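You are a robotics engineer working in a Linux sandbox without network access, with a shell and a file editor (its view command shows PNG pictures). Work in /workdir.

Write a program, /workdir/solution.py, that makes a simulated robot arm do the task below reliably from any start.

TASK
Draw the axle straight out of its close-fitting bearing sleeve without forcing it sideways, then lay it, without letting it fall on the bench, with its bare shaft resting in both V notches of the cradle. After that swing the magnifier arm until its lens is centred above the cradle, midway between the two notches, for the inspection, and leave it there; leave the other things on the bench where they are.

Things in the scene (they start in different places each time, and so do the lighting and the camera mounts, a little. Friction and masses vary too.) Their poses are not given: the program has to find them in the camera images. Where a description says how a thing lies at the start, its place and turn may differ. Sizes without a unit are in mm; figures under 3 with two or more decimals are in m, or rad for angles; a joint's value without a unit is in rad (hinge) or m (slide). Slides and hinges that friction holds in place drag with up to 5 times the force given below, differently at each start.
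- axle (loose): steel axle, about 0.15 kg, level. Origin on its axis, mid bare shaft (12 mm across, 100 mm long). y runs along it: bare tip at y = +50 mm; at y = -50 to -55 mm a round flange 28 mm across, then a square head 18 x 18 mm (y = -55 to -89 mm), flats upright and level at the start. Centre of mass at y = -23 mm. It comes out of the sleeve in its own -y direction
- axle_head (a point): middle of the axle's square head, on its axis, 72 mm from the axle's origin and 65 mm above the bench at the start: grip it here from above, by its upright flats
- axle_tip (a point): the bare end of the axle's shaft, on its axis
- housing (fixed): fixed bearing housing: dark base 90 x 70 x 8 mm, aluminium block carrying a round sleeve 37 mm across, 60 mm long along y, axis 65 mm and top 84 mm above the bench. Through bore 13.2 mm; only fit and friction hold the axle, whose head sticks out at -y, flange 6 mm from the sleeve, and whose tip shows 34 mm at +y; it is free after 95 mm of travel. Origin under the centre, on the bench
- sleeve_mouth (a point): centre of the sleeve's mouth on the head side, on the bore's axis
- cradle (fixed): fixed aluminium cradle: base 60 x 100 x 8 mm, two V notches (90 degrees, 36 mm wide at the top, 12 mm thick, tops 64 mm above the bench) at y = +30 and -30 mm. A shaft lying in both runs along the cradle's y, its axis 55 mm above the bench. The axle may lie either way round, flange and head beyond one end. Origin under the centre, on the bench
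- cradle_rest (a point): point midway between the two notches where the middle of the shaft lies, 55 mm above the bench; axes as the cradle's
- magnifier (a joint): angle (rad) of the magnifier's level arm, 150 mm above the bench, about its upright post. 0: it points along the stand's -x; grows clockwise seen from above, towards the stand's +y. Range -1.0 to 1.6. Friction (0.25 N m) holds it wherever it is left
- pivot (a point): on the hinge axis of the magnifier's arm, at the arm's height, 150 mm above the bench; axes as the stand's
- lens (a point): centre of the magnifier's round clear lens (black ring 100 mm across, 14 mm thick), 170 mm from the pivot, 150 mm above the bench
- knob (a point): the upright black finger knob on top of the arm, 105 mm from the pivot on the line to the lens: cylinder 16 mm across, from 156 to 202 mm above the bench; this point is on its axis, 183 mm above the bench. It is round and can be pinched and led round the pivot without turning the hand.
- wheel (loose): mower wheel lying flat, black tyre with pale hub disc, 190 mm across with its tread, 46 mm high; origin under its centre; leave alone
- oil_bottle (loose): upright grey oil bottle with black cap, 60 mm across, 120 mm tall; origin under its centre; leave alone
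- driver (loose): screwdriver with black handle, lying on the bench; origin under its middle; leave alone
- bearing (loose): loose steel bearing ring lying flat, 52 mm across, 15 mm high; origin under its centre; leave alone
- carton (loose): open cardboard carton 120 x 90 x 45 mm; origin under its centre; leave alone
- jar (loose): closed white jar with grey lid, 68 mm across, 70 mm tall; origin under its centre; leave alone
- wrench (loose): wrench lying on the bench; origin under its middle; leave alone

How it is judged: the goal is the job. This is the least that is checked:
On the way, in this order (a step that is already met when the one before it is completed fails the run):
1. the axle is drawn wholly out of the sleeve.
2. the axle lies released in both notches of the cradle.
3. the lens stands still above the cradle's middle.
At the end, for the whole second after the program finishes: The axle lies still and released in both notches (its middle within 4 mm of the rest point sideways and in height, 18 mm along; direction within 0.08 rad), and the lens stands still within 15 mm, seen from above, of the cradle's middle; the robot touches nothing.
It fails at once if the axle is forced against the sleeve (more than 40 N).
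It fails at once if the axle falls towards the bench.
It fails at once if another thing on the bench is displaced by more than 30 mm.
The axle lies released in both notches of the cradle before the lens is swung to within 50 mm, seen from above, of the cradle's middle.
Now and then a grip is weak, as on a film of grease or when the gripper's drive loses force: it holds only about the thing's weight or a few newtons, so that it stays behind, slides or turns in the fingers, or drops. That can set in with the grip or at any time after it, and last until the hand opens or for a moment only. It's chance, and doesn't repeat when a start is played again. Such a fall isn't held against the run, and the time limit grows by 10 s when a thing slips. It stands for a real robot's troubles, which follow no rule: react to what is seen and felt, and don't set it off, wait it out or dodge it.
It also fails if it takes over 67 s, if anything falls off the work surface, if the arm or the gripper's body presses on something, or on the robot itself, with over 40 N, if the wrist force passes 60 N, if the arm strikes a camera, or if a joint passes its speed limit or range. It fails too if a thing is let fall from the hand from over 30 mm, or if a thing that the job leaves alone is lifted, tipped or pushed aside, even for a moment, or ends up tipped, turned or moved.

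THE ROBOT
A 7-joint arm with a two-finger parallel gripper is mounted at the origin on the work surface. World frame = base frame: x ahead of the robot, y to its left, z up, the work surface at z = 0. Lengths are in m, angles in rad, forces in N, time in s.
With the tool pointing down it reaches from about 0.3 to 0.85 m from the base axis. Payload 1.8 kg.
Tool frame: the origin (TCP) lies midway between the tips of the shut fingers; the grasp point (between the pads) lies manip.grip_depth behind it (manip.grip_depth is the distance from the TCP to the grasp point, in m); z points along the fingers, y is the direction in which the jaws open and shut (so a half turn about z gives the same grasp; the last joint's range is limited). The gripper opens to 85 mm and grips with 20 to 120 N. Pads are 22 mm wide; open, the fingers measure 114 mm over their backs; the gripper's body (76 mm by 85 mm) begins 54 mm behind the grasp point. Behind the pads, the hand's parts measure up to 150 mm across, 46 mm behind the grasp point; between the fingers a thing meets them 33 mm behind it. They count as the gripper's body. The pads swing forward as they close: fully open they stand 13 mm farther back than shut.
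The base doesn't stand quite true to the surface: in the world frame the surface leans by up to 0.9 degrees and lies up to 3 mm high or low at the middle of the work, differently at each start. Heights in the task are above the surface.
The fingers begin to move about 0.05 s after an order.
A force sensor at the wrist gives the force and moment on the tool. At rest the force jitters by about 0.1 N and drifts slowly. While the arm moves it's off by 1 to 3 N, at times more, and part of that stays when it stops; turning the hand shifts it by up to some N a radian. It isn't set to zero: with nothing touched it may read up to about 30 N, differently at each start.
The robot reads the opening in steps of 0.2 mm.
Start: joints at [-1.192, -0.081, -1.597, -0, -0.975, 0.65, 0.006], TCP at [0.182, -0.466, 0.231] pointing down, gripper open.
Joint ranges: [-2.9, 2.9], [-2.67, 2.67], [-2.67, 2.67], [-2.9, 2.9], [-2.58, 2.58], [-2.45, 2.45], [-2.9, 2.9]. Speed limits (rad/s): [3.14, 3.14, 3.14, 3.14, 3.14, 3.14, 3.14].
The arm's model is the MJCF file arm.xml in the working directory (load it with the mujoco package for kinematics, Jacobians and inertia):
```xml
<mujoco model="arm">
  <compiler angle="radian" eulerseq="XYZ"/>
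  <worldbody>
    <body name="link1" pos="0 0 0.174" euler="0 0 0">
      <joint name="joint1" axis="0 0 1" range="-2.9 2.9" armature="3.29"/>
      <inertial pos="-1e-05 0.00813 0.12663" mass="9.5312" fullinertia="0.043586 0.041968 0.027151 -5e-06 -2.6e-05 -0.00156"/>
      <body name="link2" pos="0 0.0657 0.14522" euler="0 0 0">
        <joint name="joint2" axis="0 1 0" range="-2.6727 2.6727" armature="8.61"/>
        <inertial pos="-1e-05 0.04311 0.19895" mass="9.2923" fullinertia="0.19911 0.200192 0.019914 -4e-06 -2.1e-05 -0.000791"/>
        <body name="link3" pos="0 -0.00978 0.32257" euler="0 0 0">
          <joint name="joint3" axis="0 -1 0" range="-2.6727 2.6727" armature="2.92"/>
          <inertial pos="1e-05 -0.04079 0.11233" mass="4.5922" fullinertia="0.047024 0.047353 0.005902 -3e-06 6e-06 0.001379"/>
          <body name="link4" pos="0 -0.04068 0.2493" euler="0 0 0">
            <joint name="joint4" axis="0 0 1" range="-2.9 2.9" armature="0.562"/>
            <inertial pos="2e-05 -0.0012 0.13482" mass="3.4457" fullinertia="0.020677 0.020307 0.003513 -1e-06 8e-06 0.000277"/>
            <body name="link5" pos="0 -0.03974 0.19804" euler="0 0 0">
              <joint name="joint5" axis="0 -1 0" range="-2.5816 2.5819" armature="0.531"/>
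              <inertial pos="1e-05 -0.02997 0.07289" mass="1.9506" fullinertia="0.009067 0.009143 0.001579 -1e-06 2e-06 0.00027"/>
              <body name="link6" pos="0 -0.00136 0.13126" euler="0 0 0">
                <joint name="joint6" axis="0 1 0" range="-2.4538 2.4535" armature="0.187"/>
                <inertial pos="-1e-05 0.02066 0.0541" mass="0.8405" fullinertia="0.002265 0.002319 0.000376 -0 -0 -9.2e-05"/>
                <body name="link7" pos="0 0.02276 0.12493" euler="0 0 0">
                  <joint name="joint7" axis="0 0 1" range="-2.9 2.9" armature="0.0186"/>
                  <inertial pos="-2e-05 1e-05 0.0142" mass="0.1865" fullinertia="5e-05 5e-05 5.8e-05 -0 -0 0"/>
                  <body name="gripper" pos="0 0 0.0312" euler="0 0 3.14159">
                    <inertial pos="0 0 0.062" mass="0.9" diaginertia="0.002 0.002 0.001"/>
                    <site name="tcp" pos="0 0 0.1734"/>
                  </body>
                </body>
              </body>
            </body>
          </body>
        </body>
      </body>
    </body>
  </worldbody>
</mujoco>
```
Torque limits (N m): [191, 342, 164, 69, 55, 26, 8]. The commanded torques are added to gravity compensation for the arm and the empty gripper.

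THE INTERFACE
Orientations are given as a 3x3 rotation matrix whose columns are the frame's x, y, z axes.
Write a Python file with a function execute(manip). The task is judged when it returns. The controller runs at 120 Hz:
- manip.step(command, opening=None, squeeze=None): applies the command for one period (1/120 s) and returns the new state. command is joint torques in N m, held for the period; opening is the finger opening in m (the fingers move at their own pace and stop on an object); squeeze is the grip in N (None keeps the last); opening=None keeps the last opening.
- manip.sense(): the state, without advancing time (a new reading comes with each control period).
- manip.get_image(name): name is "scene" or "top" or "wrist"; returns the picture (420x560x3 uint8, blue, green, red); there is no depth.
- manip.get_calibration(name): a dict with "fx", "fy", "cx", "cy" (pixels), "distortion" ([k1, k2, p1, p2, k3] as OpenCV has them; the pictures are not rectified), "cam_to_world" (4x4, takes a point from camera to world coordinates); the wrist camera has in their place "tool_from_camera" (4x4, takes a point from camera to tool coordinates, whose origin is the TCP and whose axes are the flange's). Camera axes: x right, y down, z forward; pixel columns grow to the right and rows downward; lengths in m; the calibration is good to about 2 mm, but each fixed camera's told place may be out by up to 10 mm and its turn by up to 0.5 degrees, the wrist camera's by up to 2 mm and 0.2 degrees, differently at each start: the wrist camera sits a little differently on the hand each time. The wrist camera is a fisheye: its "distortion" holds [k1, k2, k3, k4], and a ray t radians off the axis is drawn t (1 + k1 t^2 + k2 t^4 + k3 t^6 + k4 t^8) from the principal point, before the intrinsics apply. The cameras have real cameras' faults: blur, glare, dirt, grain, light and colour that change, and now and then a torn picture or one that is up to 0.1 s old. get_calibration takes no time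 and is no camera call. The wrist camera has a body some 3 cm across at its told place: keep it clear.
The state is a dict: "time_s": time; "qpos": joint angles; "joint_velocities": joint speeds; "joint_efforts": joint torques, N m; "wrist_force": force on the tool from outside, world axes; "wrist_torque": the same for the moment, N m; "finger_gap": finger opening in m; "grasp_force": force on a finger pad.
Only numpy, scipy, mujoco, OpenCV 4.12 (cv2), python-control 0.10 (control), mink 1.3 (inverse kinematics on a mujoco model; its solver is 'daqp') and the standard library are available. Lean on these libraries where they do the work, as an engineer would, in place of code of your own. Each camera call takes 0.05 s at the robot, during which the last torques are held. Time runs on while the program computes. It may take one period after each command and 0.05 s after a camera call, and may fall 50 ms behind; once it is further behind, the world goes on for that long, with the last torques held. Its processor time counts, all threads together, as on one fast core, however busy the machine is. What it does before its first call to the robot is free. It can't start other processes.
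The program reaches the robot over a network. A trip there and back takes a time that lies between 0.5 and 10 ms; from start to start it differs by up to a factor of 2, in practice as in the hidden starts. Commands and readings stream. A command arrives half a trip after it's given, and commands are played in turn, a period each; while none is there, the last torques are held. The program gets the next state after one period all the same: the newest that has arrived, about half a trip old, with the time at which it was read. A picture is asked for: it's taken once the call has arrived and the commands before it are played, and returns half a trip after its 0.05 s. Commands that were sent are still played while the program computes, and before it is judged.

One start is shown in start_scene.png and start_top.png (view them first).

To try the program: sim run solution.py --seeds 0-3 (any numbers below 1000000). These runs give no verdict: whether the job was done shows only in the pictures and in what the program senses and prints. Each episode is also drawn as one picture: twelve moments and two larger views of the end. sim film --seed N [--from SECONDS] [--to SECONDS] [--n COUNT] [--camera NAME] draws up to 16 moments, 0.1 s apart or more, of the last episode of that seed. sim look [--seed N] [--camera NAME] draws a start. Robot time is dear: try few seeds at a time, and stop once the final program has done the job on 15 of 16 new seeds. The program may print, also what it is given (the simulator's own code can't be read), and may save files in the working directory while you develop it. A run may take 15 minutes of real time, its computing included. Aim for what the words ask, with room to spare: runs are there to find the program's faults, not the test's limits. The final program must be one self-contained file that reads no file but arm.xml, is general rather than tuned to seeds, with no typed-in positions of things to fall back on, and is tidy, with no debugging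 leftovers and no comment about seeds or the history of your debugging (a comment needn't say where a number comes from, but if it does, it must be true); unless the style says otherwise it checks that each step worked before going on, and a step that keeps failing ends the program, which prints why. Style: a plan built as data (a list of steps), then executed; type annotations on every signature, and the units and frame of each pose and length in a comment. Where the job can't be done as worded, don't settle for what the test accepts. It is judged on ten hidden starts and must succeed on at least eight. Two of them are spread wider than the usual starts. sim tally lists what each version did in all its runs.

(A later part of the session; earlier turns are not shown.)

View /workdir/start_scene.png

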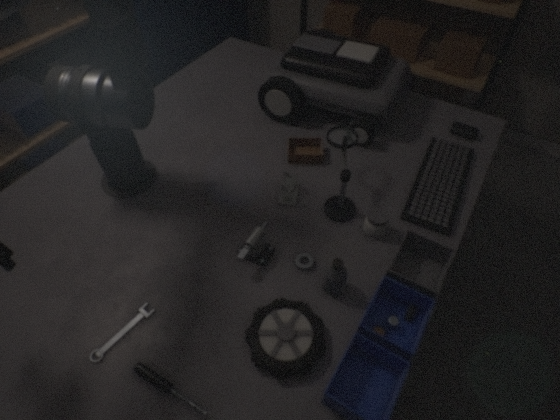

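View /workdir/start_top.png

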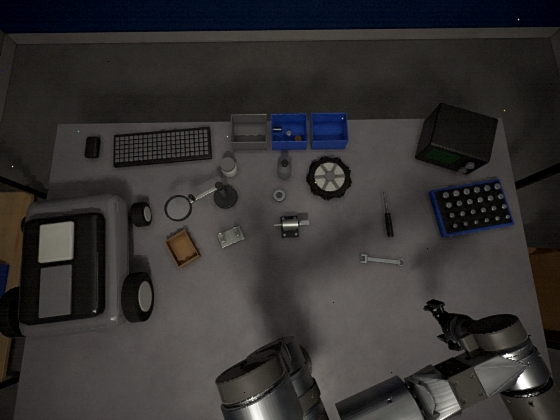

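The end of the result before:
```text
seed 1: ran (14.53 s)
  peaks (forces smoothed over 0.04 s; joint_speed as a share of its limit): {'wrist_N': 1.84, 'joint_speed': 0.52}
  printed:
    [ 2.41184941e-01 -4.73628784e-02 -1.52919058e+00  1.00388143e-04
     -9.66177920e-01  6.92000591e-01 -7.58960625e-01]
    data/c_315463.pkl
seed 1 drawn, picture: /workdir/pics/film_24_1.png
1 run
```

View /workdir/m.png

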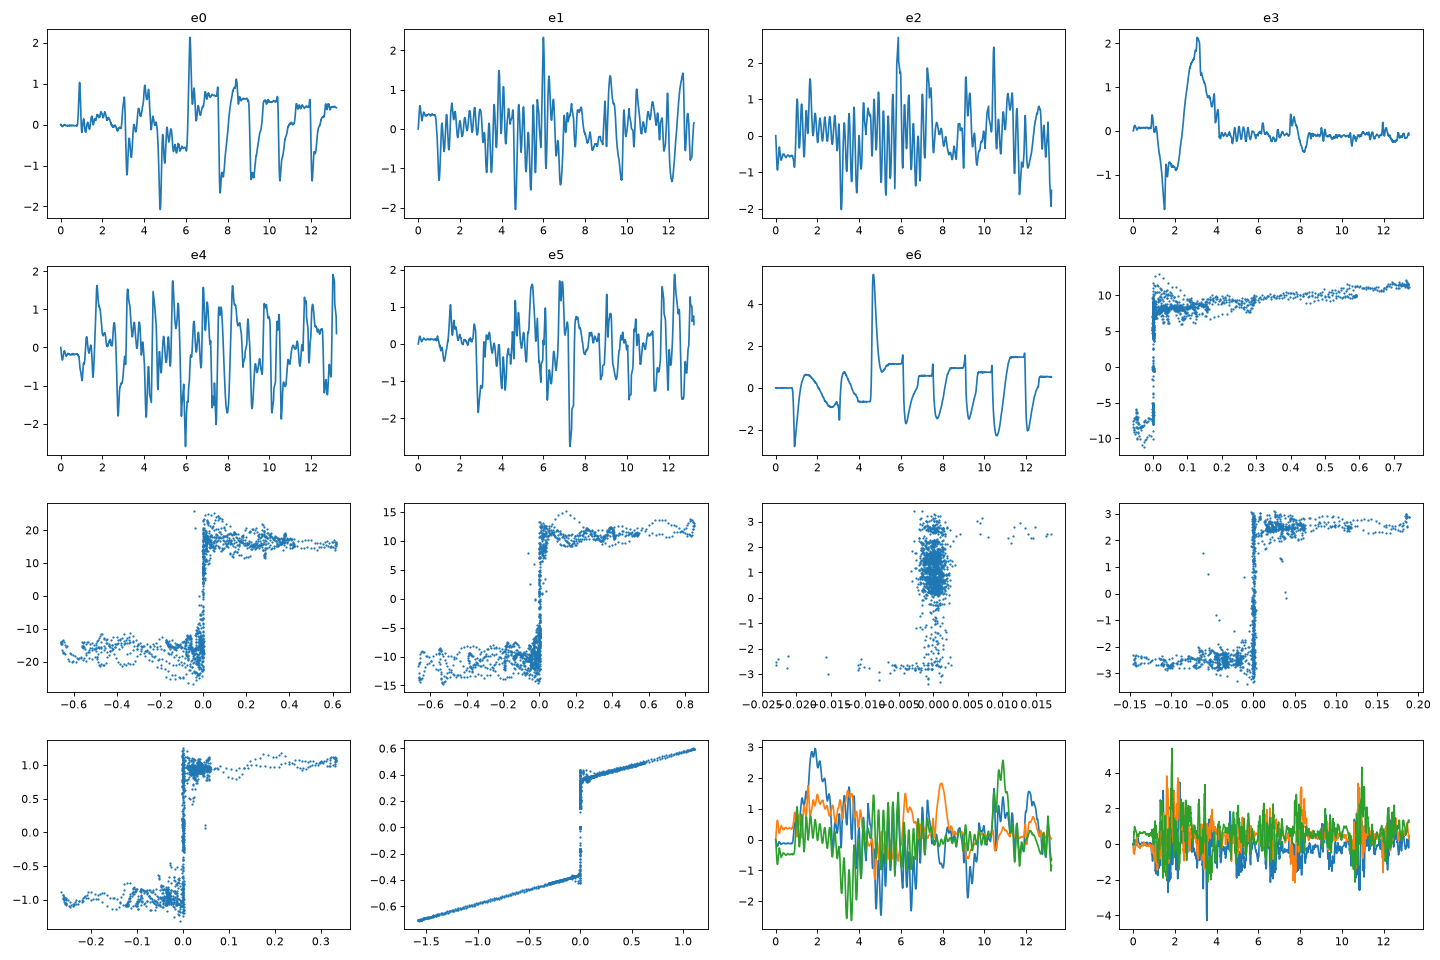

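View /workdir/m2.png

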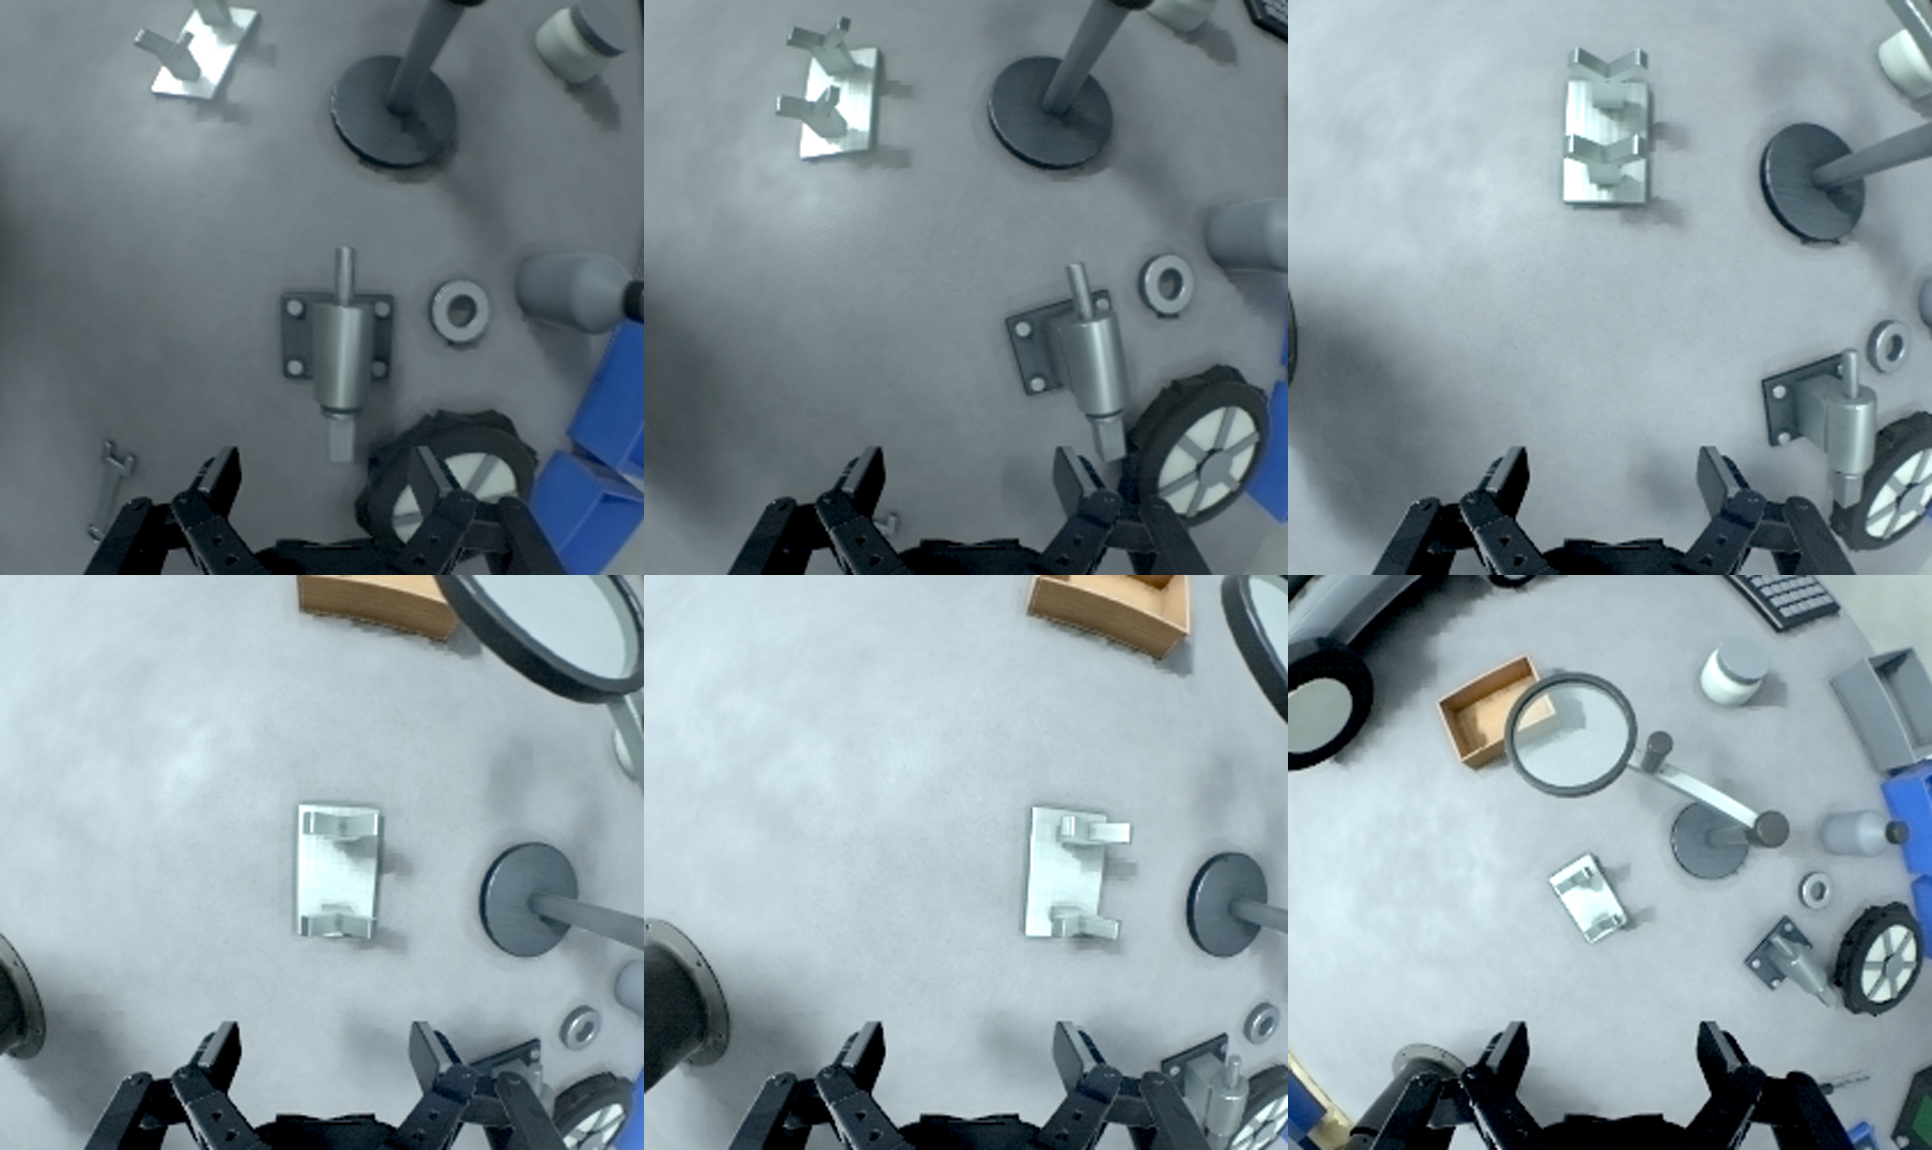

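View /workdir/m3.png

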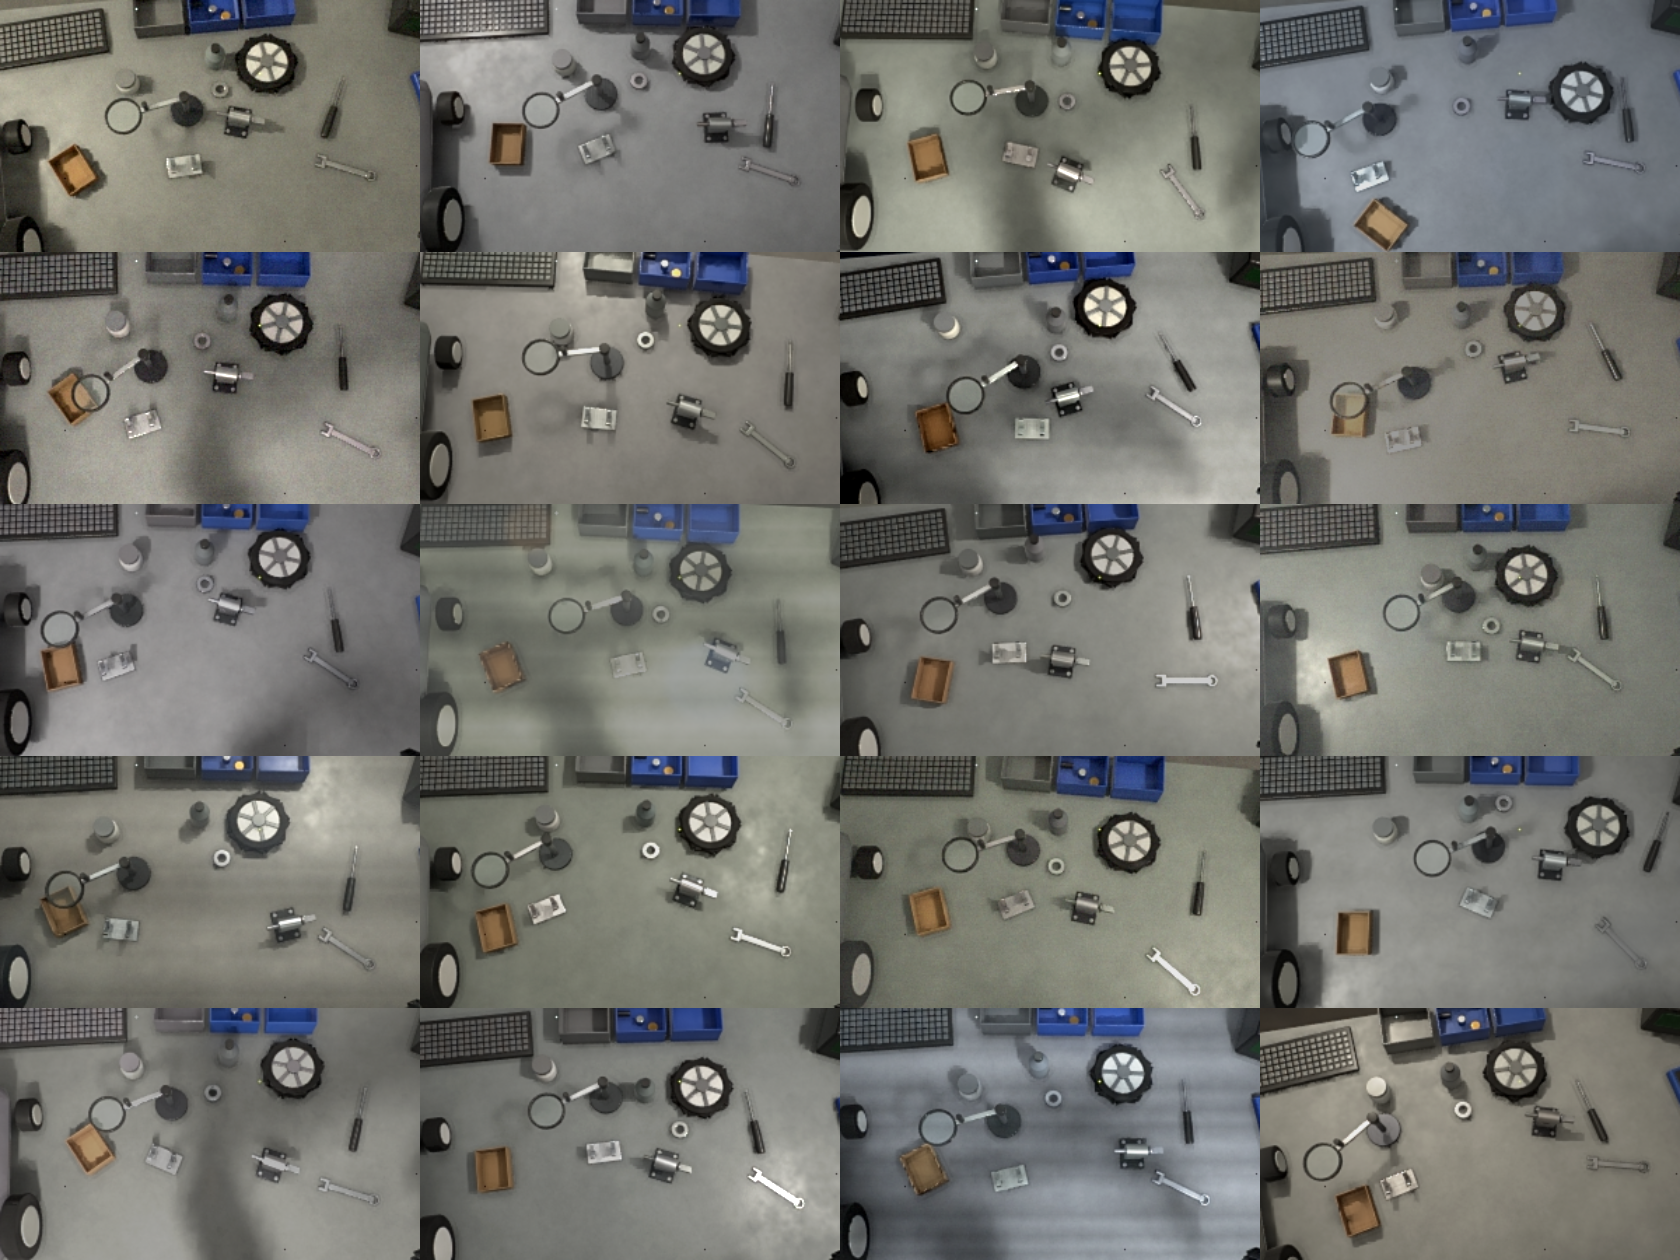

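```bash
cd /workdir; cat > dev/a_vision.py <<'E'
"""Draw an axle out of its sleeve, lay it in a cradle and swing a magnifier over it.

Units: m, rad, s, N and N m; "px" is image pixels. A pose is a 4x4 matrix that takes points
from a thing's own frame to the world (robot base) frame, unless a comment names another.
The housing, cradle and axle frames are those of the task. The "arm" frame lies on the bench
under the magnifier's pivot with x towards the lens; the "hand" frame is the tool frame.
"""
from __future__ import annotations

import itertools
import time
from collections import deque
from collections.abc import Callable, Sequence
from dataclasses import dataclass, field

import cv2
import mink
import mujoco
import numpy as np
from scipy.spatial.transform import Rotation

Array = np.ndarray
Vector = Sequence[float] | Array

# ---------------------------------------------------------------------------- geometry

BORE_HEIGHT = 0.065     # m above the bench, axis of the sleeve
SLEEVE_HALF = 0.030     # m, half the sleeve's length, housing y
AXLE_HOME = 0.014       # m, housing y of the axle's origin at the start
SHAFT_RADIUS = 0.006    # m
TIP_Y = 0.050           # m, axle frame
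HEAD_Y = -0.072         # m, axle frame
REST_HEIGHT = 0.055     # m above the bench, axis of a shaft lying in the notches
NOTCH_Y = 0.030         # m, cradle frame, middle of a notch
LENS_REACH = 0.170      # m, arm x of the lens
KNOB_REACH = 0.105      # m, arm x of the knob
ARM_HEIGHT = 0.150      # m above the bench
UP = np.array([0.0, 0.0, 1.0])


def pose(position: Vector = (0, 0, 0), turn: Vector = (0, 0, 0)) -> Array:
    """Pose from a position (m) and a rotation vector (rad), both in the parent frame."""
    result = np.eye(4)
    result[:3, :3] = cv2.Rodrigues(np.array(turn, float))[0]
    result[:3, 3] = position
    return result


def apply(frame: Array, points: Vector) -> Array:
    """Points (m) given in `frame`, expressed in that frame's parent."""
    return np.asarray(points) @ frame[:3, :3].T + frame[:3, 3]


def heading(direction: Array) -> float:
    """Angle (rad) of a direction about z, from x."""
    return float(np.arctan2(direction[1], direction[0]))


def wrap(angle: float) -> float:
    """The same angle (rad) within half a turn of zero."""
    return (angle + np.pi) % (2 * np.pi) - np.pi


def unit(vectors: Array) -> Array:
    """Vectors scaled to length one along the last axis."""
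    return vectors / np.maximum(np.linalg.norm(vectors, axis=-1, keepdims=True), 1e-12)


def hand_down(position: Vector, yaw: float) -> Array:
    """Hand pose pointing down: TCP at `position` (m, world), camera side towards `yaw` (rad)."""
    return pose(position, (0, 0, yaw)) @ pose(turn=(np.pi, 0, 0))


@dataclass(frozen=True)
class Solid:
    """One primitive of a part."""
    kind: str       # "box", "cylinder" or "ring"; round ones have their axis along z
    size: Vector    # m: half sides, or (radius, half length[, inner radius])
    place: Array    # pose in the part's frame


ALONG_Y = (np.pi / 2, 0, 0)     # rad, lays a cylinder's axis along y
SIDES = (-1, 1)

# Sizes (m) that the task does not state were estimated from wrist pictures.
PARTS: dict[str, list[Solid]] = {
    "housing": [
        Solid("box", (0.045, 0.035, 0.004), pose((0, 0, 0.004))),
        Solid("box", (0.016, 0.025, 0.021), pose((0, 0, 0.029))),
        Solid("cylinder", (0.0185, SLEEVE_HALF), pose((0, 0, BORE_HEIGHT), ALONG_Y)),
        *(Solid("cylinder", (0.006, 0.002), pose((0.034 * i, 0.024 * j, 0.010)))
          for i in SIDES for j in SIDES),
    ],
    "axle": [
        Solid("cylinder", (SHAFT_RADIUS, TIP_Y), pose(turn=ALONG_Y)),
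        Solid("cylinder", (0.014, 0.0025), pose((0, -0.0525, 0), ALONG_Y)),
        Solid("box", (0.009, 0.017, 0.009), pose((0, HEAD_Y, 0))),
    ],
    "cradle": [
        Solid("box", (0.030, 0.050, 0.004), pose((0, 0, 0.004))),
        *(Solid("box", (0.010, 0.006, 0.017), pose((0, NOTCH_Y * j, 0.025))) for j in SIDES),
        *(Solid("box", (0.003, 0.006, 0.0127),
                pose((0, NOTCH_Y * j, 0.0465), (0, i * np.pi / 4, 0)) @ pose((0.003 * i, 0, 0.0127)))
          for i in SIDES for j in SIDES),
    ],
    "stand": [
        Solid("cylinder", (0.050, 0.006), pose((0, 0, 0.006))),
        Solid("cylinder", (0.009, 0.062), pose((0, 0, 0.074))),
        Solid("cylinder", (0.014, 0.014), pose((0, 0, ARM_HEIGHT))),
    ],
    "arm": [
        Solid("box", (0.053, 0.007, 0.005), pose((0.067, 0, ARM_HEIGHT))),
        Solid("cylinder", (0.008, 0.023), pose((KNOB_REACH, 0, 0.179))),
        Solid("ring", (0.050, 0.007, 0.044), pose((LENS_REACH, 0, ARM_HEIGHT))),
    ],
    "hand": [
        Solid("box", (0.038, 0.043, 0.120), pose((0, 0, -0.192))),
        Solid("box", (0.020, 0.075, 0.030), pose((0, 0, -0.085))),
    ],
    # A finger's frame is the hand's, shifted along y to the face of its pad.
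    **{name: [Solid("box", (0.011, 0.007, 0.019), pose((0, 0.007 * j, -0.019))),
              Solid("box", (0.018, 0.016, 0.016), pose((0, 0.016 * j, -0.054)))]
       for name, j in (("left", -1), ("right", 1))},
}
GRIPPER = ("hand", "left", "right")


def line_samples(start: Array, end: Array, spacing: float) -> Array:
    """Rows of (point, tangent) along a straight edge, about `spacing` (m) apart."""
    count = max(1, round(float(np.linalg.norm(end - start)) / spacing))
    rows = np.empty((count, 6))
    rows[:, :3] = start + np.outer((np.arange(count) + 0.5) / count, end - start)
    rows[:, 3:] = unit(end - start)
    return rows


def circle_samples(radius: float, height: float, spacing: float) -> Array:
    """Rows of (point, tangent) round a circle about z; all arguments in m."""
    angle = np.linspace(0, 2 * np.pi, max(6, round(2 * np.pi * radius / spacing)), endpoint=False)
    cos, sin = np.cos(angle), np.sin(angle)
    return np.column_stack([radius * cos, radius * sin, np.full_like(cos, height), -sin, cos, 0 * cos])


def outline(solid: Solid, eye: Array, spacing: float) -> Array:
    """Rows of (point, tangent) on a solid's edges as seen from `eye` (m, solid's frame)."""
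    rows = []
    if solid.kind == "box":
        half = np.array(solid.size)
        for axis, i, j in itertools.product(range(3), SIDES, SIDES):
            a, b = (axis + 1) % 3, (axis + 2) % 3
            if i * eye[a] > half[a] or j * eye[b] > half[b]:
                ends = np.array([-half, half])
                ends[:, a], ends[:, b] = i * half[a], j * half[b]
                rows.append(line_samples(*ends, spacing))
    elif solid.kind == "cylinder":
        radius, half = solid.size
        rows += [circle_samples(radius, side * half, spacing) for side in SIDES]
        distance = np.hypot(eye[0], eye[1])
        for side in SIDES if distance > radius else ():
            angle = heading(eye) + side * np.arccos(radius / distance)
            limb = radius * np.array([np.cos(angle), np.sin(angle), 0])
            rows.append(line_samples(limb - half * UP, limb + half * UP, spacing))
    else:
        outer, half, inner = solid.size
        for radius, side in ((outer, -1), (inner, 1)):
            rim = circle_samples(radius, 0, spacing)
            rim[:, 2] = side * half * np.sign(rim[:, :2] @ eye[:2] - radius ** 2)
            rows.append(rim)
    return np.vstack(rows)


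# ------------------------------------------------------------------------------ vision

@dataclass
class Frame:
    """An estimated frame: a first guess and a fitted correction to it."""
    parent: str         # another frame, "hand" or "world"
    guess: Array        # pose in the parent frame
    spread: Vector      # prior deviation along (m) and about (rad) its own axes; 0 locks one
    offset: Array = field(default_factory=lambda: np.zeros(6))      # m and rad, as `spread`


class View:
    """A grey picture with its lens data and the state of the hand when it was taken."""

    def __init__(self, camera: str, lens: dict, shots: Sequence[Array], hand: Array, gap: float) -> None:
        self.camera, self.lens = camera, lens
        self.hand, self.gap = hand, gap     # world pose of the hand; finger opening in m
        a, b, c = (cv2.transform(shot.astype(np.float32), np.full((1, 3), 1 / 3)) for shot in shots)
        # The median of three shots drops a torn or stale one.
        self.grey = np.maximum(np.minimum(a, b), np.minimum(np.maximum(a, b), c))
        self.slope = cv2.merge([cv2.Sobel(self.grey, -1, 1, 0), cv2.Sobel(self.grey, -1, 0, 1)]) / 8
        # Slope (grey levels per px) below which an edge is hard to tell from grain.
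        self.grain = max(1.5, 4 * float(np.median(np.abs(self.slope[100:300:3, 150:400:3]))))

    def project(self, points: Array) -> Array:
        """Pixels (px) of points given in the camera frame (m)."""
        k = self.lens["distortion"]
        x, y, z = np.moveaxis(points, -1, 0)
        if self.camera == "wrist":
            off_axis = np.maximum(np.hypot(x, y), 1e-9)
            angle = np.arctan2(off_axis, z)
            scale = angle * np.polyval([*k[::-1], 1], angle ** 2) / off_axis
            u, v = x * scale, y * scale
        else:
            x, y = x / z, y / z
            r2 = x * x + y * y
            scale = np.polyval([k[4], k[1], k[0], 1], r2)
            u = x * scale + 2 * k[2] * x * y + k[3] * (r2 + 2 * x * x)
            v = y * scale + 2 * k[3] * x * y + k[2] * (r2 + 2 * y * y)
        return np.stack([self.lens["fx"] * u + self.lens["cx"], self.lens["fy"] * v + self.lens["cy"]], -1)

    def edge_strength(self, pixels: Array, normals: Array, steps: Array) -> Array:
        """Evidence (-1 to 1) of an edge across each normal, at `steps` (px) from each pixel."""
        where = (pixels[:, None] + steps[:, None] * normals[:, None]).astype(np.float32)
        slope = cv2.remap(self.slope, where, None, cv2.INTER_CUBIC)
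        across = np.einsum("nsk,nk->ns", slope, normals)
        size = np.hypot(slope[..., 0], slope[..., 1]) + 1e-6
        return (2 * (across / size) ** 2 - 1) * size / (size + self.grain)


class Scene:
    """Poses of the parts, the bench and the cameras, found by matching edges to pictures."""

    def __init__(self, lenses: dict[str, dict], pause: Callable[[], None]) -> None:
        self.pause = pause      # lets the arm's controller run during long computations
        self.frames = {
            "bench": Frame("world", np.eye(4), (0, 0, 0.006, 0.008, 0.008, 0)),
            "wrist": Frame("hand", lenses["wrist"]["tool_from_camera"], [0.001] * 3 + [0.002] * 3),
            **{name: Frame("world", lenses[name]["cam_to_world"], [0.006] * 3 + [0.005] * 3)
               for name in ("top", "scene")},
        }
        spec = mujoco.MjSpec()
        kinds = {"box": mujoco.mjtGeom.mjGEOM_BOX, "cylinder": mujoco.mjtGeom.mjGEOM_CYLINDER}
        for name, solids in PARTS.items():
            body = spec.worldbody.add_body(name=name, mocap=True)
            for solid in solids:    # The lens is solid for clearance, but its group 1 is see-through.
                body.add_geom(type=kinds.get(solid.kind, kinds["cylinder"]), size=[*solid.size, 0][:3],
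                              pos=solid.place[:3, 3], group=int(solid.kind == "ring"),
                              quat=Rotation.from_matrix(solid.place[:3, :3]).as_quat(scalar_first=True))
        self.model = spec.compile()
        self.data = mujoco.MjData(self.model)

    def lineage(self, name: str) -> list[str]:
        """A frame and the estimated frames that it hangs from."""
        return [name, *self.lineage(self.frames[name].parent)] if name in self.frames else []

    def where(self, name: str, hand: Array | None = None) -> Array:
        """World pose of a frame; those that ride on the hand need its world pose."""
        if name not in self.frames:
            return {"world": np.eye(4), "hand": hand}[name]
        frame = self.frames[name]
        return self.where(frame.parent, hand) @ frame.guess @ pose(frame.offset[:3], frame.offset[3:])

    def arrange(self, hand: Array, gap: float) -> None:
        """Set the solid model up for a hand pose (world) and finger opening (m)."""
        places = {"hand": hand, "left": hand @ pose((0, -gap / 2, 0)), "right": hand @ pose((0, gap / 2, 0))}
        places |= {name: self.where(name, hand) for name in PARTS if name in self.frames}
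        for index, name in enumerate(PARTS):
            place = places[name] if name in places else pose(-UP)    # not found yet: under the bench
            self.data.mocap_pos[index] = place[:3, 3]
            mujoco.mju_mat2Quat(self.data.mocap_quat[index], place[:3, :3].flatten())
        mujoco.mj_kinematics(self.model, self.data)

    def clearance(self, hand: Array, gap: float, moving: Sequence[str], still: Sequence[str]) -> float:
        """Least distance (m, at most 0.05) between two sets of parts for a hand pose (world)."""
        self.arrange(hand, gap)
        first, second = (np.flatnonzero(np.isin(self.model.geom_bodyid, [self.model.body(n).id for n in names]))
                         for names in (moving, still))
        return min(mujoco.mj_geomDistance(self.model, self.data, a, b, 0.05, None)
                   for a in first for b in second)

    def edges(self, view: View, part: str, spacing: float | None = None) -> tuple[Array, Array]:
        """Points (m, world) and tangents on a part's visible edges, `spacing` m or 3 px apart."""
        eye = self.where(view.camera, view.hand)[:3, 3].copy()
        rows = []
        for solid in PARTS[part]:
            place = self.where(part, view.hand) @ solid.place
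            local_eye = (eye - place[:3, 3]) @ place[:3, :3]
            step = spacing or min(0.008, 3 * np.linalg.norm(local_eye) / view.lens["fx"])
            local = outline(solid, local_eye, step)
            rows.append(np.hstack([apply(place, local[:, :3]), local[:, 3:] @ place[:3, :3].T]))
        points, tangents = np.hsplit(np.vstack(rows), 2)
        self.arrange(view.hand, view.gap)
        opaque, struck = np.array([1, 0, 0, 0, 0, 0], np.uint8), np.zeros(1, np.int32)
        hits = np.array([mujoco.mj_ray(self.model, self.data, eye, ray, opaque, 1, -1, struck)
                         for ray in unit(points - eye)])
        seen = (hits < 0) | (hits > np.linalg.norm(points - eye, axis=1) - 0.001)
        self.pause()
        return points[seen], tangents[seen]

    def trace(self, view: View, points: Array, tangents: Array) -> tuple[Array, Array, Array]:
        """Pixels and image normals of world edge points, and their normal shift in px per m."""
        camera = self.where(view.camera, view.hand)
        nudged = points + 1e-5 * np.vstack([np.zeros(3), np.eye(3)])[:, None]
        pixels = view.project((nudged - camera[:3, 3]) @ camera[:3, :3])
        jacobian = (pixels[1:] - pixels[0]) / 1e-5
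        normals = unit(np.einsum("ank,na->nk", jacobian, tangents))[:, ::-1] * (1, -1)
        return pixels[0], normals, np.einsum("ank,nk->na", jacobian, normals)

    def support(self, view: View, part: str) -> float:
        """Mean edge evidence for a part where it is believed to be: about 0 on a bare bench."""
        points, tangents = self.edges(view, part)
        if len(points) < 10:
            return 0.0
        pixels, normals, _ = self.trace(view, points, tangents)
        return float(view.edge_strength(pixels, normals, np.array([-0.5, 0.5])).mean())

    def fit(self, views: Sequence[View], parts: Sequence[str], free: Sequence[str],
            reaches: Sequence[float] = (4, 3, 2, 1.5)) -> None:
        """Adjust the `free` frames to the pictures, seeking edges within each reach (px) in turn."""
        spread = np.concatenate([self.frames[name].spread for name in free])
        outlines = []
        for view, part in itertools.product(views, parts):
            points, tangents = self.edges(view, part)
            place = self.where(part, view.hand)
            if len(points):
                outlines.append((view, part, (points - place[:3, 3]) @ place[:3, :3], tangents @ place[:3, :3]))
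        for reach in reaches:
            rows, misses, trust = map(np.concatenate, zip(*(self.match(*o, free, reach) for o in outlines)))
            rows = rows * spread
            scaled = np.concatenate([self.frames[name].offset for name in free]) / np.maximum(spread, 1e-12)
            change = np.zeros_like(scaled)
            for width in (reach, reach / 2, reach / 3):     # px, of the Cauchy loss
                weighted = rows.T * trust / (1 + ((misses - rows @ change) / width) ** 2)
                change = np.linalg.solve(weighted @ rows + np.eye(len(scaled)), weighted @ misses - scaled)
            for name, step in zip(free, (change * spread).reshape(-1, 6)):
                self.frames[name].offset += step

    def match(self, view: View, part: str, points: Array, tangents: Array,
              free: Sequence[str], reach: float) -> tuple[Array, Array, Array]:
        """Jacobian, distance (px) to the picture's edge, and weight of edge points (m, part frame)."""
        place = self.where(part, view.hand)
        points = apply(place, points)
        pixels, normals, shift = self.trace(view, points, tangents @ place[:3, :3].T)
        steps = np.linspace(-reach, reach, 17)
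        strength = view.edge_strength(pixels, normals, steps)
        inner = strength[:, 1:-1]
        peaks = np.where((inner >= strength[:, :-2]) & (inner > strength[:, 2:]), inner.clip(0), 0)
        best = np.argmax(peaks * np.exp(-0.5 * (steps[1:-1] / reach) ** 2), axis=1)
        rows = np.zeros((len(points), len(free), 6))
        for index, name in enumerate(free):
            sign = (name in self.lineage(part)) - (name in self.lineage(view.camera))
            if sign:
                frame = self.where(name, view.hand)
                axes = (self.where(self.frames[name].parent, view.hand) @ self.frames[name].guess)[:3, :3]
                rows[:, index, :3] = sign * shift @ axes
                rows[:, index, 3:] = sign * np.cross(points - frame[:3, 3], shift) @ axes
        self.pause()
        return rows.reshape(len(points), -1), steps[1:-1][best], 0.5 * peaks[np.arange(len(best)), best] ** 2

    def sweep(self, view: View, root: str, parts: Sequence[str], places: Sequence[Array],
              cells: tuple[int, int], cell: float) -> Array:
        """Edge evidence for `root` at each place (bench frame), shifted over a level grid.

        The grid has `cells` steps of `cell` (m) either way; the result is indexed [place, x, y].
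        """
        camera = self.where(view.camera, view.hand)
        centre = apply(self.where("bench"), places[0][:3, 3])
        outlines = []
        for place in places:
            self.frames[root] = Frame("bench", place, np.zeros(6))
            outlines.append([np.vstack(x) for x in zip(*(self.edges(view, p, 2.5 * cell) for p in parts))])
        margin = int(max(np.abs(p[:, :2] - centre[:2]).max(initial=0) for p, _ in outlines) / cell) + 2
        x, y = np.meshgrid(*(centre[i] + cell * np.arange(-cells[i] - margin, cells[i] + margin + 1)
                             for i in range(2)), indexing="ij")
        layers: dict[int, Array] = {}

        def layer(level: int) -> Array:
            """Edge directions, as doubled angles, in the picture rectified to one height."""
            if level not in layers:
                grid = np.stack([x, y, np.full_like(x, level * cell)], -1)
                pixels = view.project((grid - camera[:3, 3]) @ camera[:3, :3]).astype(np.float32)
                flat = cv2.remap(view.grey, pixels, None, cv2.INTER_LINEAR, borderMode=cv2.BORDER_REPLICATE)
                dx, dy = cv2.Sobel(flat, -1, 0, 1) / 8, cv2.Sobel(flat, -1, 1, 0) / 8
                size = np.hypot(dx, dy) + 1e-6
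                layers[level] = np.array([cv2.GaussianBlur(c / (size * (size + view.grain)), (0, 0), 0.6)
                                          for c in (dy * dy - dx * dx, -2 * dx * dy)])
                self.pause()
            return layers[level]

        rows, columns = 2 * cells[0] + 1, 2 * cells[1] + 1
        scores = np.zeros((len(places), rows, columns), np.float32)
        for score, (points, tangents) in zip(scores, outlines):
            rays = points - camera[:3, 3]
            level_tangents = tangents - rays * tangents[:, 2:] / rays[:, 2:]
            doubled = (2 * np.arctan2(level_tangents[:, 1], level_tangents[:, 0])).astype(np.float32)
            indices = np.rint((points - centre * (1, 1, 0)) / cell).astype(int) + (margin, margin, 0)
            for (i, j, level), cos, sin in zip(indices.tolist(), np.cos(doubled), np.sin(doubled)):
                window = layer(level)[:, i:i + rows, j:j + columns]
                score += cos * window[0] + sin * window[1]
            score /= max(len(points), 20)
            self.pause()
        return scores

    def search(self, views: Sequence[View], root: str, parts: Sequence[str], places: Sequence[Array],
               span: Vector, cell: float = 0.004, slack: int = 3, count: int = 1) -> list[tuple[float, Array]]:
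        """The best few (evidence, bench pose) among `places` shifted by up to `span` (m, x and y).

        The views after the first may disagree with it by `slack` grid cells of `cell` (m).
        """
        cells = (round(span[0] / cell), round(span[1] / cell))
        total = self.sweep(views[0], root, parts, places, cells, cell)
        kernel = cv2.getStructuringElement(cv2.MORPH_ELLIPSE, (2 * slack + 1,) * 2)
        for view in views[1:]:
            total += [cv2.dilate(score, kernel) for score in self.sweep(view, root, parts, places, cells, cell)]
        best, which, found = total.max(axis=0), total.argmax(axis=0), []
        for _ in range(count):
            i, j = np.unravel_index(best.argmax(), best.shape)
            shift = cell * np.array([i - cells[0], j - cells[1], 0])
            found.append((float(best[i, j]) / len(views), pose(shift) @ places[which[i, j]]))
            cv2.circle(best, (int(j), int(i)), round(0.03 / cell), -1.0, -1)
        return found


def turns(position: Vector, count: int, arc: float = 2 * np.pi) -> list[Array]:
    """Poses at one position (m), turned about z in `count` even steps over `arc` (rad)."""
    return [pose(position, (0, 0, yaw)) for yaw in np.linspace(0, arc, count, endpoint=False)]

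E
cat > dev/util.py <<'E'
import sys,pickle,time,numpy as np,cv2
sys.path.insert(0,'/workdir/dev')
from a_vision import *
np.set_printoptions(precision=4,suppress=True,linewidth=170)
def load(f):
    D=pickle.load(open(f,'rb'));V=[]
    for n,ims,(p,R) in D['v']:
        H=np.eye(4);H[:3,:3]=R;H[:3,3]=p;V.append(View(n,D['cal'][n],ims[-3:],H,.085))
    return Scene(D['cal'],lambda:None),V
def overlay(S,v,parts,size=420,focus=None,raw=False):
    P={p:S.trace(v,*S.edges(v,p))[0] for p in parts};F=np.vstack([P[p] for p in (focus or parts)])
    if not len(F): return np.zeros((size,size,3),'u1')
    c=(F.min(0)+F.max(0))/2;h=(F.max(0)-F.min(0)).max()/2+10;k=size/(2*h)
    A=np.array([[k,0,size/2-k*c[0]],[0,k,size/2-k*c[1]]]);g=cv2.warpAffine(v.grey,A,(size,size),flags=cv2.INTER_CUBIC)
    lo,hi=np.percentile(g,[.5,99.5]);im=cv2.cvtColor((((g-lo)/(hi-lo+1e-3)).clip(0,1)**.8*255).astype('u1'),cv2.COLOR_GRAY2BGR)
    if not raw:
      for q in np.vstack(list(P.values())): cv2.circle(im,tuple(int(round(x)) for x in A@[*q,1]),1,(0,0,255),-1)
    return im
def sheet(I,n,f='m.png'):
    I=I+[0*I[0]]*(-len(I)%n);cv2.imwrite(f,np.vstack([np.hstack(I[i:i+n]) for i in range(0,len(I),n)]))
def xy(T): return '(%.3f %.3f %.2f)'%(T[0,3],T[1,3],heading(T[:3,0]))
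E
cat > dev/t1.py <<'E'
from util import *
cv2.setNumThreads(1)
I=[]
for s in range(22):
    S,V=load(f'data/s{s}.pkl');V=V[:2];t=time.process_time()
    S.frames['arm']=Frame('stand',np.eye(4),(0,0,0,0,0,.3))
    r=S.search(V[:1],'stand',['stand','arm'],turns((.55,0,0),120),(.28,.45),count=3);print(s,'mag',[(round(a,2),xy(T)) for a,T in r],round(time.process_time()-t,2))
    S.frames['stand']=Frame('bench',r[0][1],(.02,.02,0,0,0,0));pv=r[0][1][:3,3]
    r=S.search(V,'cradle',['cradle'],turns(pv,24,np.pi),(.2,.2),count=3,slack=4);print('   cr',[(round(a,2),xy(T),round(float(np.linalg.norm(T[:3,3]-pv)),3)) for a,T in r],round(time.process_time()-t,2))
    S.frames['cradle']=Frame('bench',r[0][1],(.02,.02,0,0,0,.2))
    S.frames['axle']=Frame('housing',pose((0,AXLE_HOME,BORE_HEIGHT)),np.zeros(6))
    r=S.search(V,'housing',['housing','axle'],turns((.55,0,0),40),(.28,.45),count=3,slack=4);print('   ho',[(round(a,2),xy(T)) for a,T in r],round(time.process_time()-t,2))
E
export OMP_NUM_THREADS=1; python dev/t1.py
```

```text
0 mag [(0.5, '(0.594 0.164 1.78)'), (0.28, '(0.590 0.376 2.83)'), (0.28, '(0.758 -0.252 3.04)')] 1.1
   cr [(0.24, '(0.494 0.364 0.13)', 0.224), (0.22, '(0.430 0.156 1.31)', 0.164), (0.22, '(0.738 -0.020 1.83)', 0.234)] 1.29
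   ho [(0.24, '(0.618 -0.260 -0.31)'), (0.17, '(0.802 -0.156 0.16)'), (0.17, '(0.502 0.364 0.16)')] 2.08
1 mag [(0.55, '(0.578 0.108 2.15)'), (0.33, '(0.510 0.272 -1.36)'), (0.31, '(0.338 0.336 -0.52)')] 1.08
   cr [(0.26, '(0.406 0.112 0.00)', 0.172), (0.23, '(0.622 -0.052 2.09)', 0.166), (0.22, '(0.694 -0.060 0.26)', 0.204)] 1.28
   ho [(0.27, '(0.594 -0.076 0.31)'), (0.18, '(0.458 0.376 2.98)'), (0.18, '(0.758 -0.228 2.51)')] 2.06
2 mag [(0.55, '(0.642 0.080 1.78)'), (0.27, '(0.770 0.276 -2.98)'), (0.27, '(0.482 0.132 0.73)')] 1.07
   cr [(0.22, '(0.474 0.116 0.00)', 0.172), (0.21, '(0.622 0.076 2.09)', 0.02), (0.21, '(0.618 0.252 1.96)', 0.174)] 1.26
   ho [(0.25, '(0.590 -0.068 -0.31)'), (0.18, '(0.786 -0.140 0.16)'), (0.17, '(0.750 -0.224 2.36)')] 1.96
3 mag [(0.58, '(0.650 0.128 2.09)'), (0.36, '(0.478 0.420 -0.99)'), (0.34, '(0.394 0.280 0.00)')] 1.02
   cr [(0.24, '(0.802 -0.040 3.01)', 0.227), (0.23, '(0.490 0.136 0.52)', 0.16), (0.23, '(0.650 0.116 0.00)', 0.012)] 1.21
   ho [(0.26, '(0.558 -0.216 0.00)'), (0.18, '(0.766 -0.228 2.36)'), (0.17, '(0.806 -0.052 3.14)')] 1.99
4 mag [(0.56, '(0.650 0.096 1.83)'), (0.37, '(0.778 0.244 3.04)'), (0.31, '(0.458 0.388 0.89)')] 1.12
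   cr [(0.22, '(0.462 -0.048 1.05)', 0.237), (0.21, '(0.790 -0.064 3.01)', 0.213), (0.18, '(0.478 0.104 3.01)', 0.172)] 1.3
   ho [(0.27, '(0.438 -0.028 -0.31)'), (0.17, '(0.450 0.392 2.04)'), (0.17, '(0.786 -0.228 2.67)')] 1.98
5 mag [(0.51, '(0.618 0.280 1.99)'), (0.29, '(0.750 0.288 -2.93)'), (0.27, '(0.618 -0.380 2.93)')] 1.07
   cr [(0.24, '(0.462 0.288 0.26)', 0.156), (0.24, '(0.454 0.332 0.13)', 0.172), (0.2, '(0.570 0.368 0.52)', 0.1)] 1.25
   ho [(0.3, '(0.622 -0.132 -0.16)'), (0.19, '(0.614 0.256 -0.16)'), (0.19, '(0.310 0.260 -0.79)')] 1.98
6 mag [(0.47, '(0.614 0.188 2.25)'), (0.27, '(0.522 0.360 1.31)'), (0.24, '(0.470 0.156 1.36)')] 1.06
   cr [(0.24, '(0.506 0.380 0.65)', 0.22), (0.22, '(0.538 0.340 0.65)', 0.17), (0.21, '(0.506 0.336 1.96)', 0.183)] 1.28
   ho [(0.23, '(0.582 -0.032 0.00)'), (0.16, '(0.502 0.412 2.36)'), (0.16, '(0.770 -0.232 2.83)')] 2.04
7 mag [(0.55, '(0.614 0.112 1.78)'), (0.3, '(0.614 0.320 -1.31)'), (0.28, '(0.710 0.180 2.51)')] 1.08
   cr [(0.29, '(0.446 0.112 0.00)', 0.168), (0.23, '(0.770 -0.012 0.13)', 0.199), (0.22, '(0.742 -0.080 0.00)', 0.231)] 1.27
   ho [(0.24, '(0.494 -0.136 -0.16)'), (0.17, '(0.774 -0.180 2.51)'), (0.16, '(0.738 -0.228 -0.63)')] 2.0
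8 mag [(0.57, '(0.602 0.080 2.04)'), (0.32, '(0.550 0.252 -1.41)'), (0.3, '(0.358 0.252 -0.10)')] 1.05
   cr [(0.23, '(0.510 -0.036 1.96)', 0.148), (0.23, '(0.774 -0.068 0.13)', 0.227), (0.22, '(0.538 -0.020 1.96)', 0.119)] 1.23
   ho [(0.29, '(0.510 -0.036 0.16)'), (0.19, '(0.798 -0.152 0.00)'), (0.17, '(0.798 -0.216 2.98)')] 1.96
9 mag [(0.44, '(0.586 0.192 1.99)'), (0.26, '(0.542 0.396 -2.93)'), (0.25, '(0.350 0.380 -0.16)')] 1.02
   cr [(0.27, '(0.518 0.368 1.96)', 0.189), (0.23, '(0.562 0.184 1.96)', 0.025), (0.22, '(0.770 0.040 1.96)', 0.239)] 1.2
   ho [(0.29, '(0.622 -0.104 0.16)'), (0.19, '(0.590 -0.100 0.16)'), (0.18, '(0.558 0.204 0.16)')] 1.94
10 mag [(0.54, '(0.610 0.264 2.09)'), (0.33, '(0.350 0.432 -0.10)'), (0.3, '(0.454 0.260 1.15)')] 1.08
   cr [(0.22, '(0.442 0.432 0.26)', 0.238), (0.22, '(0.446 0.288 0.39)', 0.166), (0.22, '(0.410 0.424 0.39)', 0.256)] 1.25
   ho [(0.26, '(0.618 -0.044 -0.31)'), (0.17, '(0.774 -0.240 2.36)'), (0.16, '(0.730 -0.212 -2.36)')] 1.92
11 mag [(0.54, '(0.630 0.052 1.94)'), (0.28, '(0.598 0.224 -1.57)'), (0.26, '(0.498 0.052 1.15)')] 1.01
   cr [(0.19, '(0.574 0.216 2.09)', 0.173), (0.19, '(0.790 -0.028 2.88)', 0.179), (0.18, '(0.622 0.036 2.23)', 0.018)] 1.18
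   ho [(0.26, '(0.506 -0.236 -0.31)'), (0.15, '(0.742 -0.192 2.83)'), (0.15, '(0.782 -0.200 2.98)')] 1.86
12 mag [(0.58, '(0.686 0.164 2.04)'), (0.35, '(0.450 0.388 -0.42)'), (0.33, '(0.442 0.352 -0.21)')] 1.02
   cr [(0.26, '(0.510 0.132 0.00)', 0.179), (0.24, '(0.858 0.328 1.83)', 0.238), (0.22, '(0.882 0.356 1.96)', 0.274)] 1.2
   ho [(0.32, '(0.478 -0.008 -0.16)'), (0.2, '(0.510 -0.020 -0.31)'), (0.19, '(0.802 -0.228 2.67)')] 1.97
13 mag [(0.52, '(0.678 0.064 2.04)'), (0.31, '(0.626 0.232 -1.47)'), (0.31, '(0.746 0.128 2.62)')] 1.05
   cr [(0.27, '(0.662 0.052 2.09)', 0.02), (0.25, '(0.842 -0.064 1.96)', 0.208), (0.23, '(0.718 0.116 2.09)', 0.066)] 1.22
   ho [(0.29, '(0.526 -0.144 -0.16)'), (0.18, '(0.774 -0.168 -2.98)'), (0.17, '(0.422 0.360 -1.41)')] 1.98
14 mag [(0.45, '(0.574 0.252 2.04)'), (0.3, '(0.406 0.256 0.99)'), (0.26, '(0.390 0.296 -0.42)')] 1.12
   cr [(0.22, '(0.406 0.276 0.00)', 0.17), (0.19, '(0.426 0.420 0.39)', 0.224), (0.18, '(0.550 0.240 1.96)', 0.027)] 1.33
   ho [(0.26, '(0.434 -0.200 0.31)'), (0.16, '(0.738 -0.160 2.36)'), (0.16, '(0.778 -0.136 -2.83)')] 2.1
15 mag [(0.51, '(0.638 0.272 2.09)'), (0.38, '(0.382 0.428 -0.05)'), (0.3, '(0.714 0.368 2.83)')] 1.05
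   cr [(0.26, '(0.478 0.288 0.39)', 0.161), (0.17, '(0.654 0.376 2.09)', 0.105), (0.16, '(0.486 0.256 1.83)', 0.153)] 1.23
   ho [(0.27, '(0.546 -0.132 -0.31)'), (0.17, '(0.742 -0.244 -0.63)'), (0.16, '(0.786 -0.220 -2.98)')] 1.96
16 mag [(0.48, '(0.678 0.120 1.99)'), (0.28, '(0.466 0.380 -0.63)'), (0.27, '(0.438 0.304 -0.16)')] 1.11
   cr [(0.18, '(0.550 -0.080 1.57)', 0.237), (0.16, '(0.658 0.220 0.13)', 0.102), (0.16, '(0.702 0.216 2.09)', 0.099)] 1.28
   ho [(0.27, '(0.518 -0.080 -0.16)'), (0.16, '(0.718 -0.164 0.00)'), (0.15, '(0.762 -0.168 0.00)')] 2.07
17 mag [(0.61, '(0.666 -0.008 1.99)'), (0.34, '(0.622 0.164 -1.52)'), (0.33, '(0.726 0.040 2.46)')] 1.06
   cr [(0.26, '(0.650 -0.012 2.09)', 0.016), (0.24, '(0.702 0.008 2.09)', 0.039), (0.24, '(0.774 0.028 1.83)', 0.114)] 1.24
   ho [(0.25, '(0.614 -0.192 -0.16)'), (0.18, '(0.654 -0.020 0.31)'), (0.18, '(0.706 -0.384 2.51)')] 1.93
18 mag [(0.53, '(0.642 0.160 1.99)'), (0.32, '(0.614 0.360 1.83)'), (0.32, '(0.714 0.216 2.51)')] 1.12
   cr [(0.2, '(0.474 0.176 2.75)', 0.169), (0.19, '(0.494 0.360 2.23)', 0.249), (0.17, '(0.606 0.328 0.52)', 0.172)] 1.34
   ho [(0.27, '(0.466 -0.140 -0.31)'), (0.16, '(0.758 -0.244 2.36)'), (0.16, '(0.730 -0.220 2.51)')] 2.09
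19 mag [(0.56, '(0.706 0.092 2.04)'), (0.3, '(0.674 0.272 -1.62)'), (0.3, '(0.486 0.336 -0.58)')] 1.08
   cr [(0.27, '(0.538 0.088 0.00)', 0.168), (0.25, '(0.734 -0.064 3.01)', 0.158), (0.24, '(0.638 0.256 2.09)', 0.178)] 1.28
   ho [(0.3, '(0.494 -0.076 -0.31)'), (0.2, '(0.750 -0.156 0.16)'), (0.18, '(0.758 -0.224 -2.98)')] 2.05
20 mag [(0.48, '(0.602 0.136 1.88)'), (0.27, '(0.666 0.176 2.30)'), (0.26, '(0.458 0.448 -0.99)')] 1.09
   cr [(0.18, '(0.430 0.104 0.13)', 0.175), (0.17, '(0.554 0.312 1.96)', 0.182), (0.16, '(0.670 -0.008 0.26)', 0.159)] 1.27
   ho [(0.24, '(0.506 -0.248 0.00)'), (0.18, '(0.758 -0.268 2.51)'), (0.15, '(0.726 -0.244 2.51)')] 2.03
21 mag [(0.55, '(0.658 0.268 2.15)'), (0.38, '(0.398 0.360 0.31)'), (0.34, '(0.458 0.276 0.89)')] 1.11
   cr [(0.23, '(0.486 0.240 0.26)', 0.174), (0.21, '(0.638 0.272 0.79)', 0.02), (0.19, '(0.858 0.348 1.83)', 0.215)] 1.3
   ho [(0.19, '(0.598 -0.216 -0.31)'), (0.15, '(0.774 -0.196 2.51)'), (0.15, '(0.778 -0.124 2.67)')] 2.06
```

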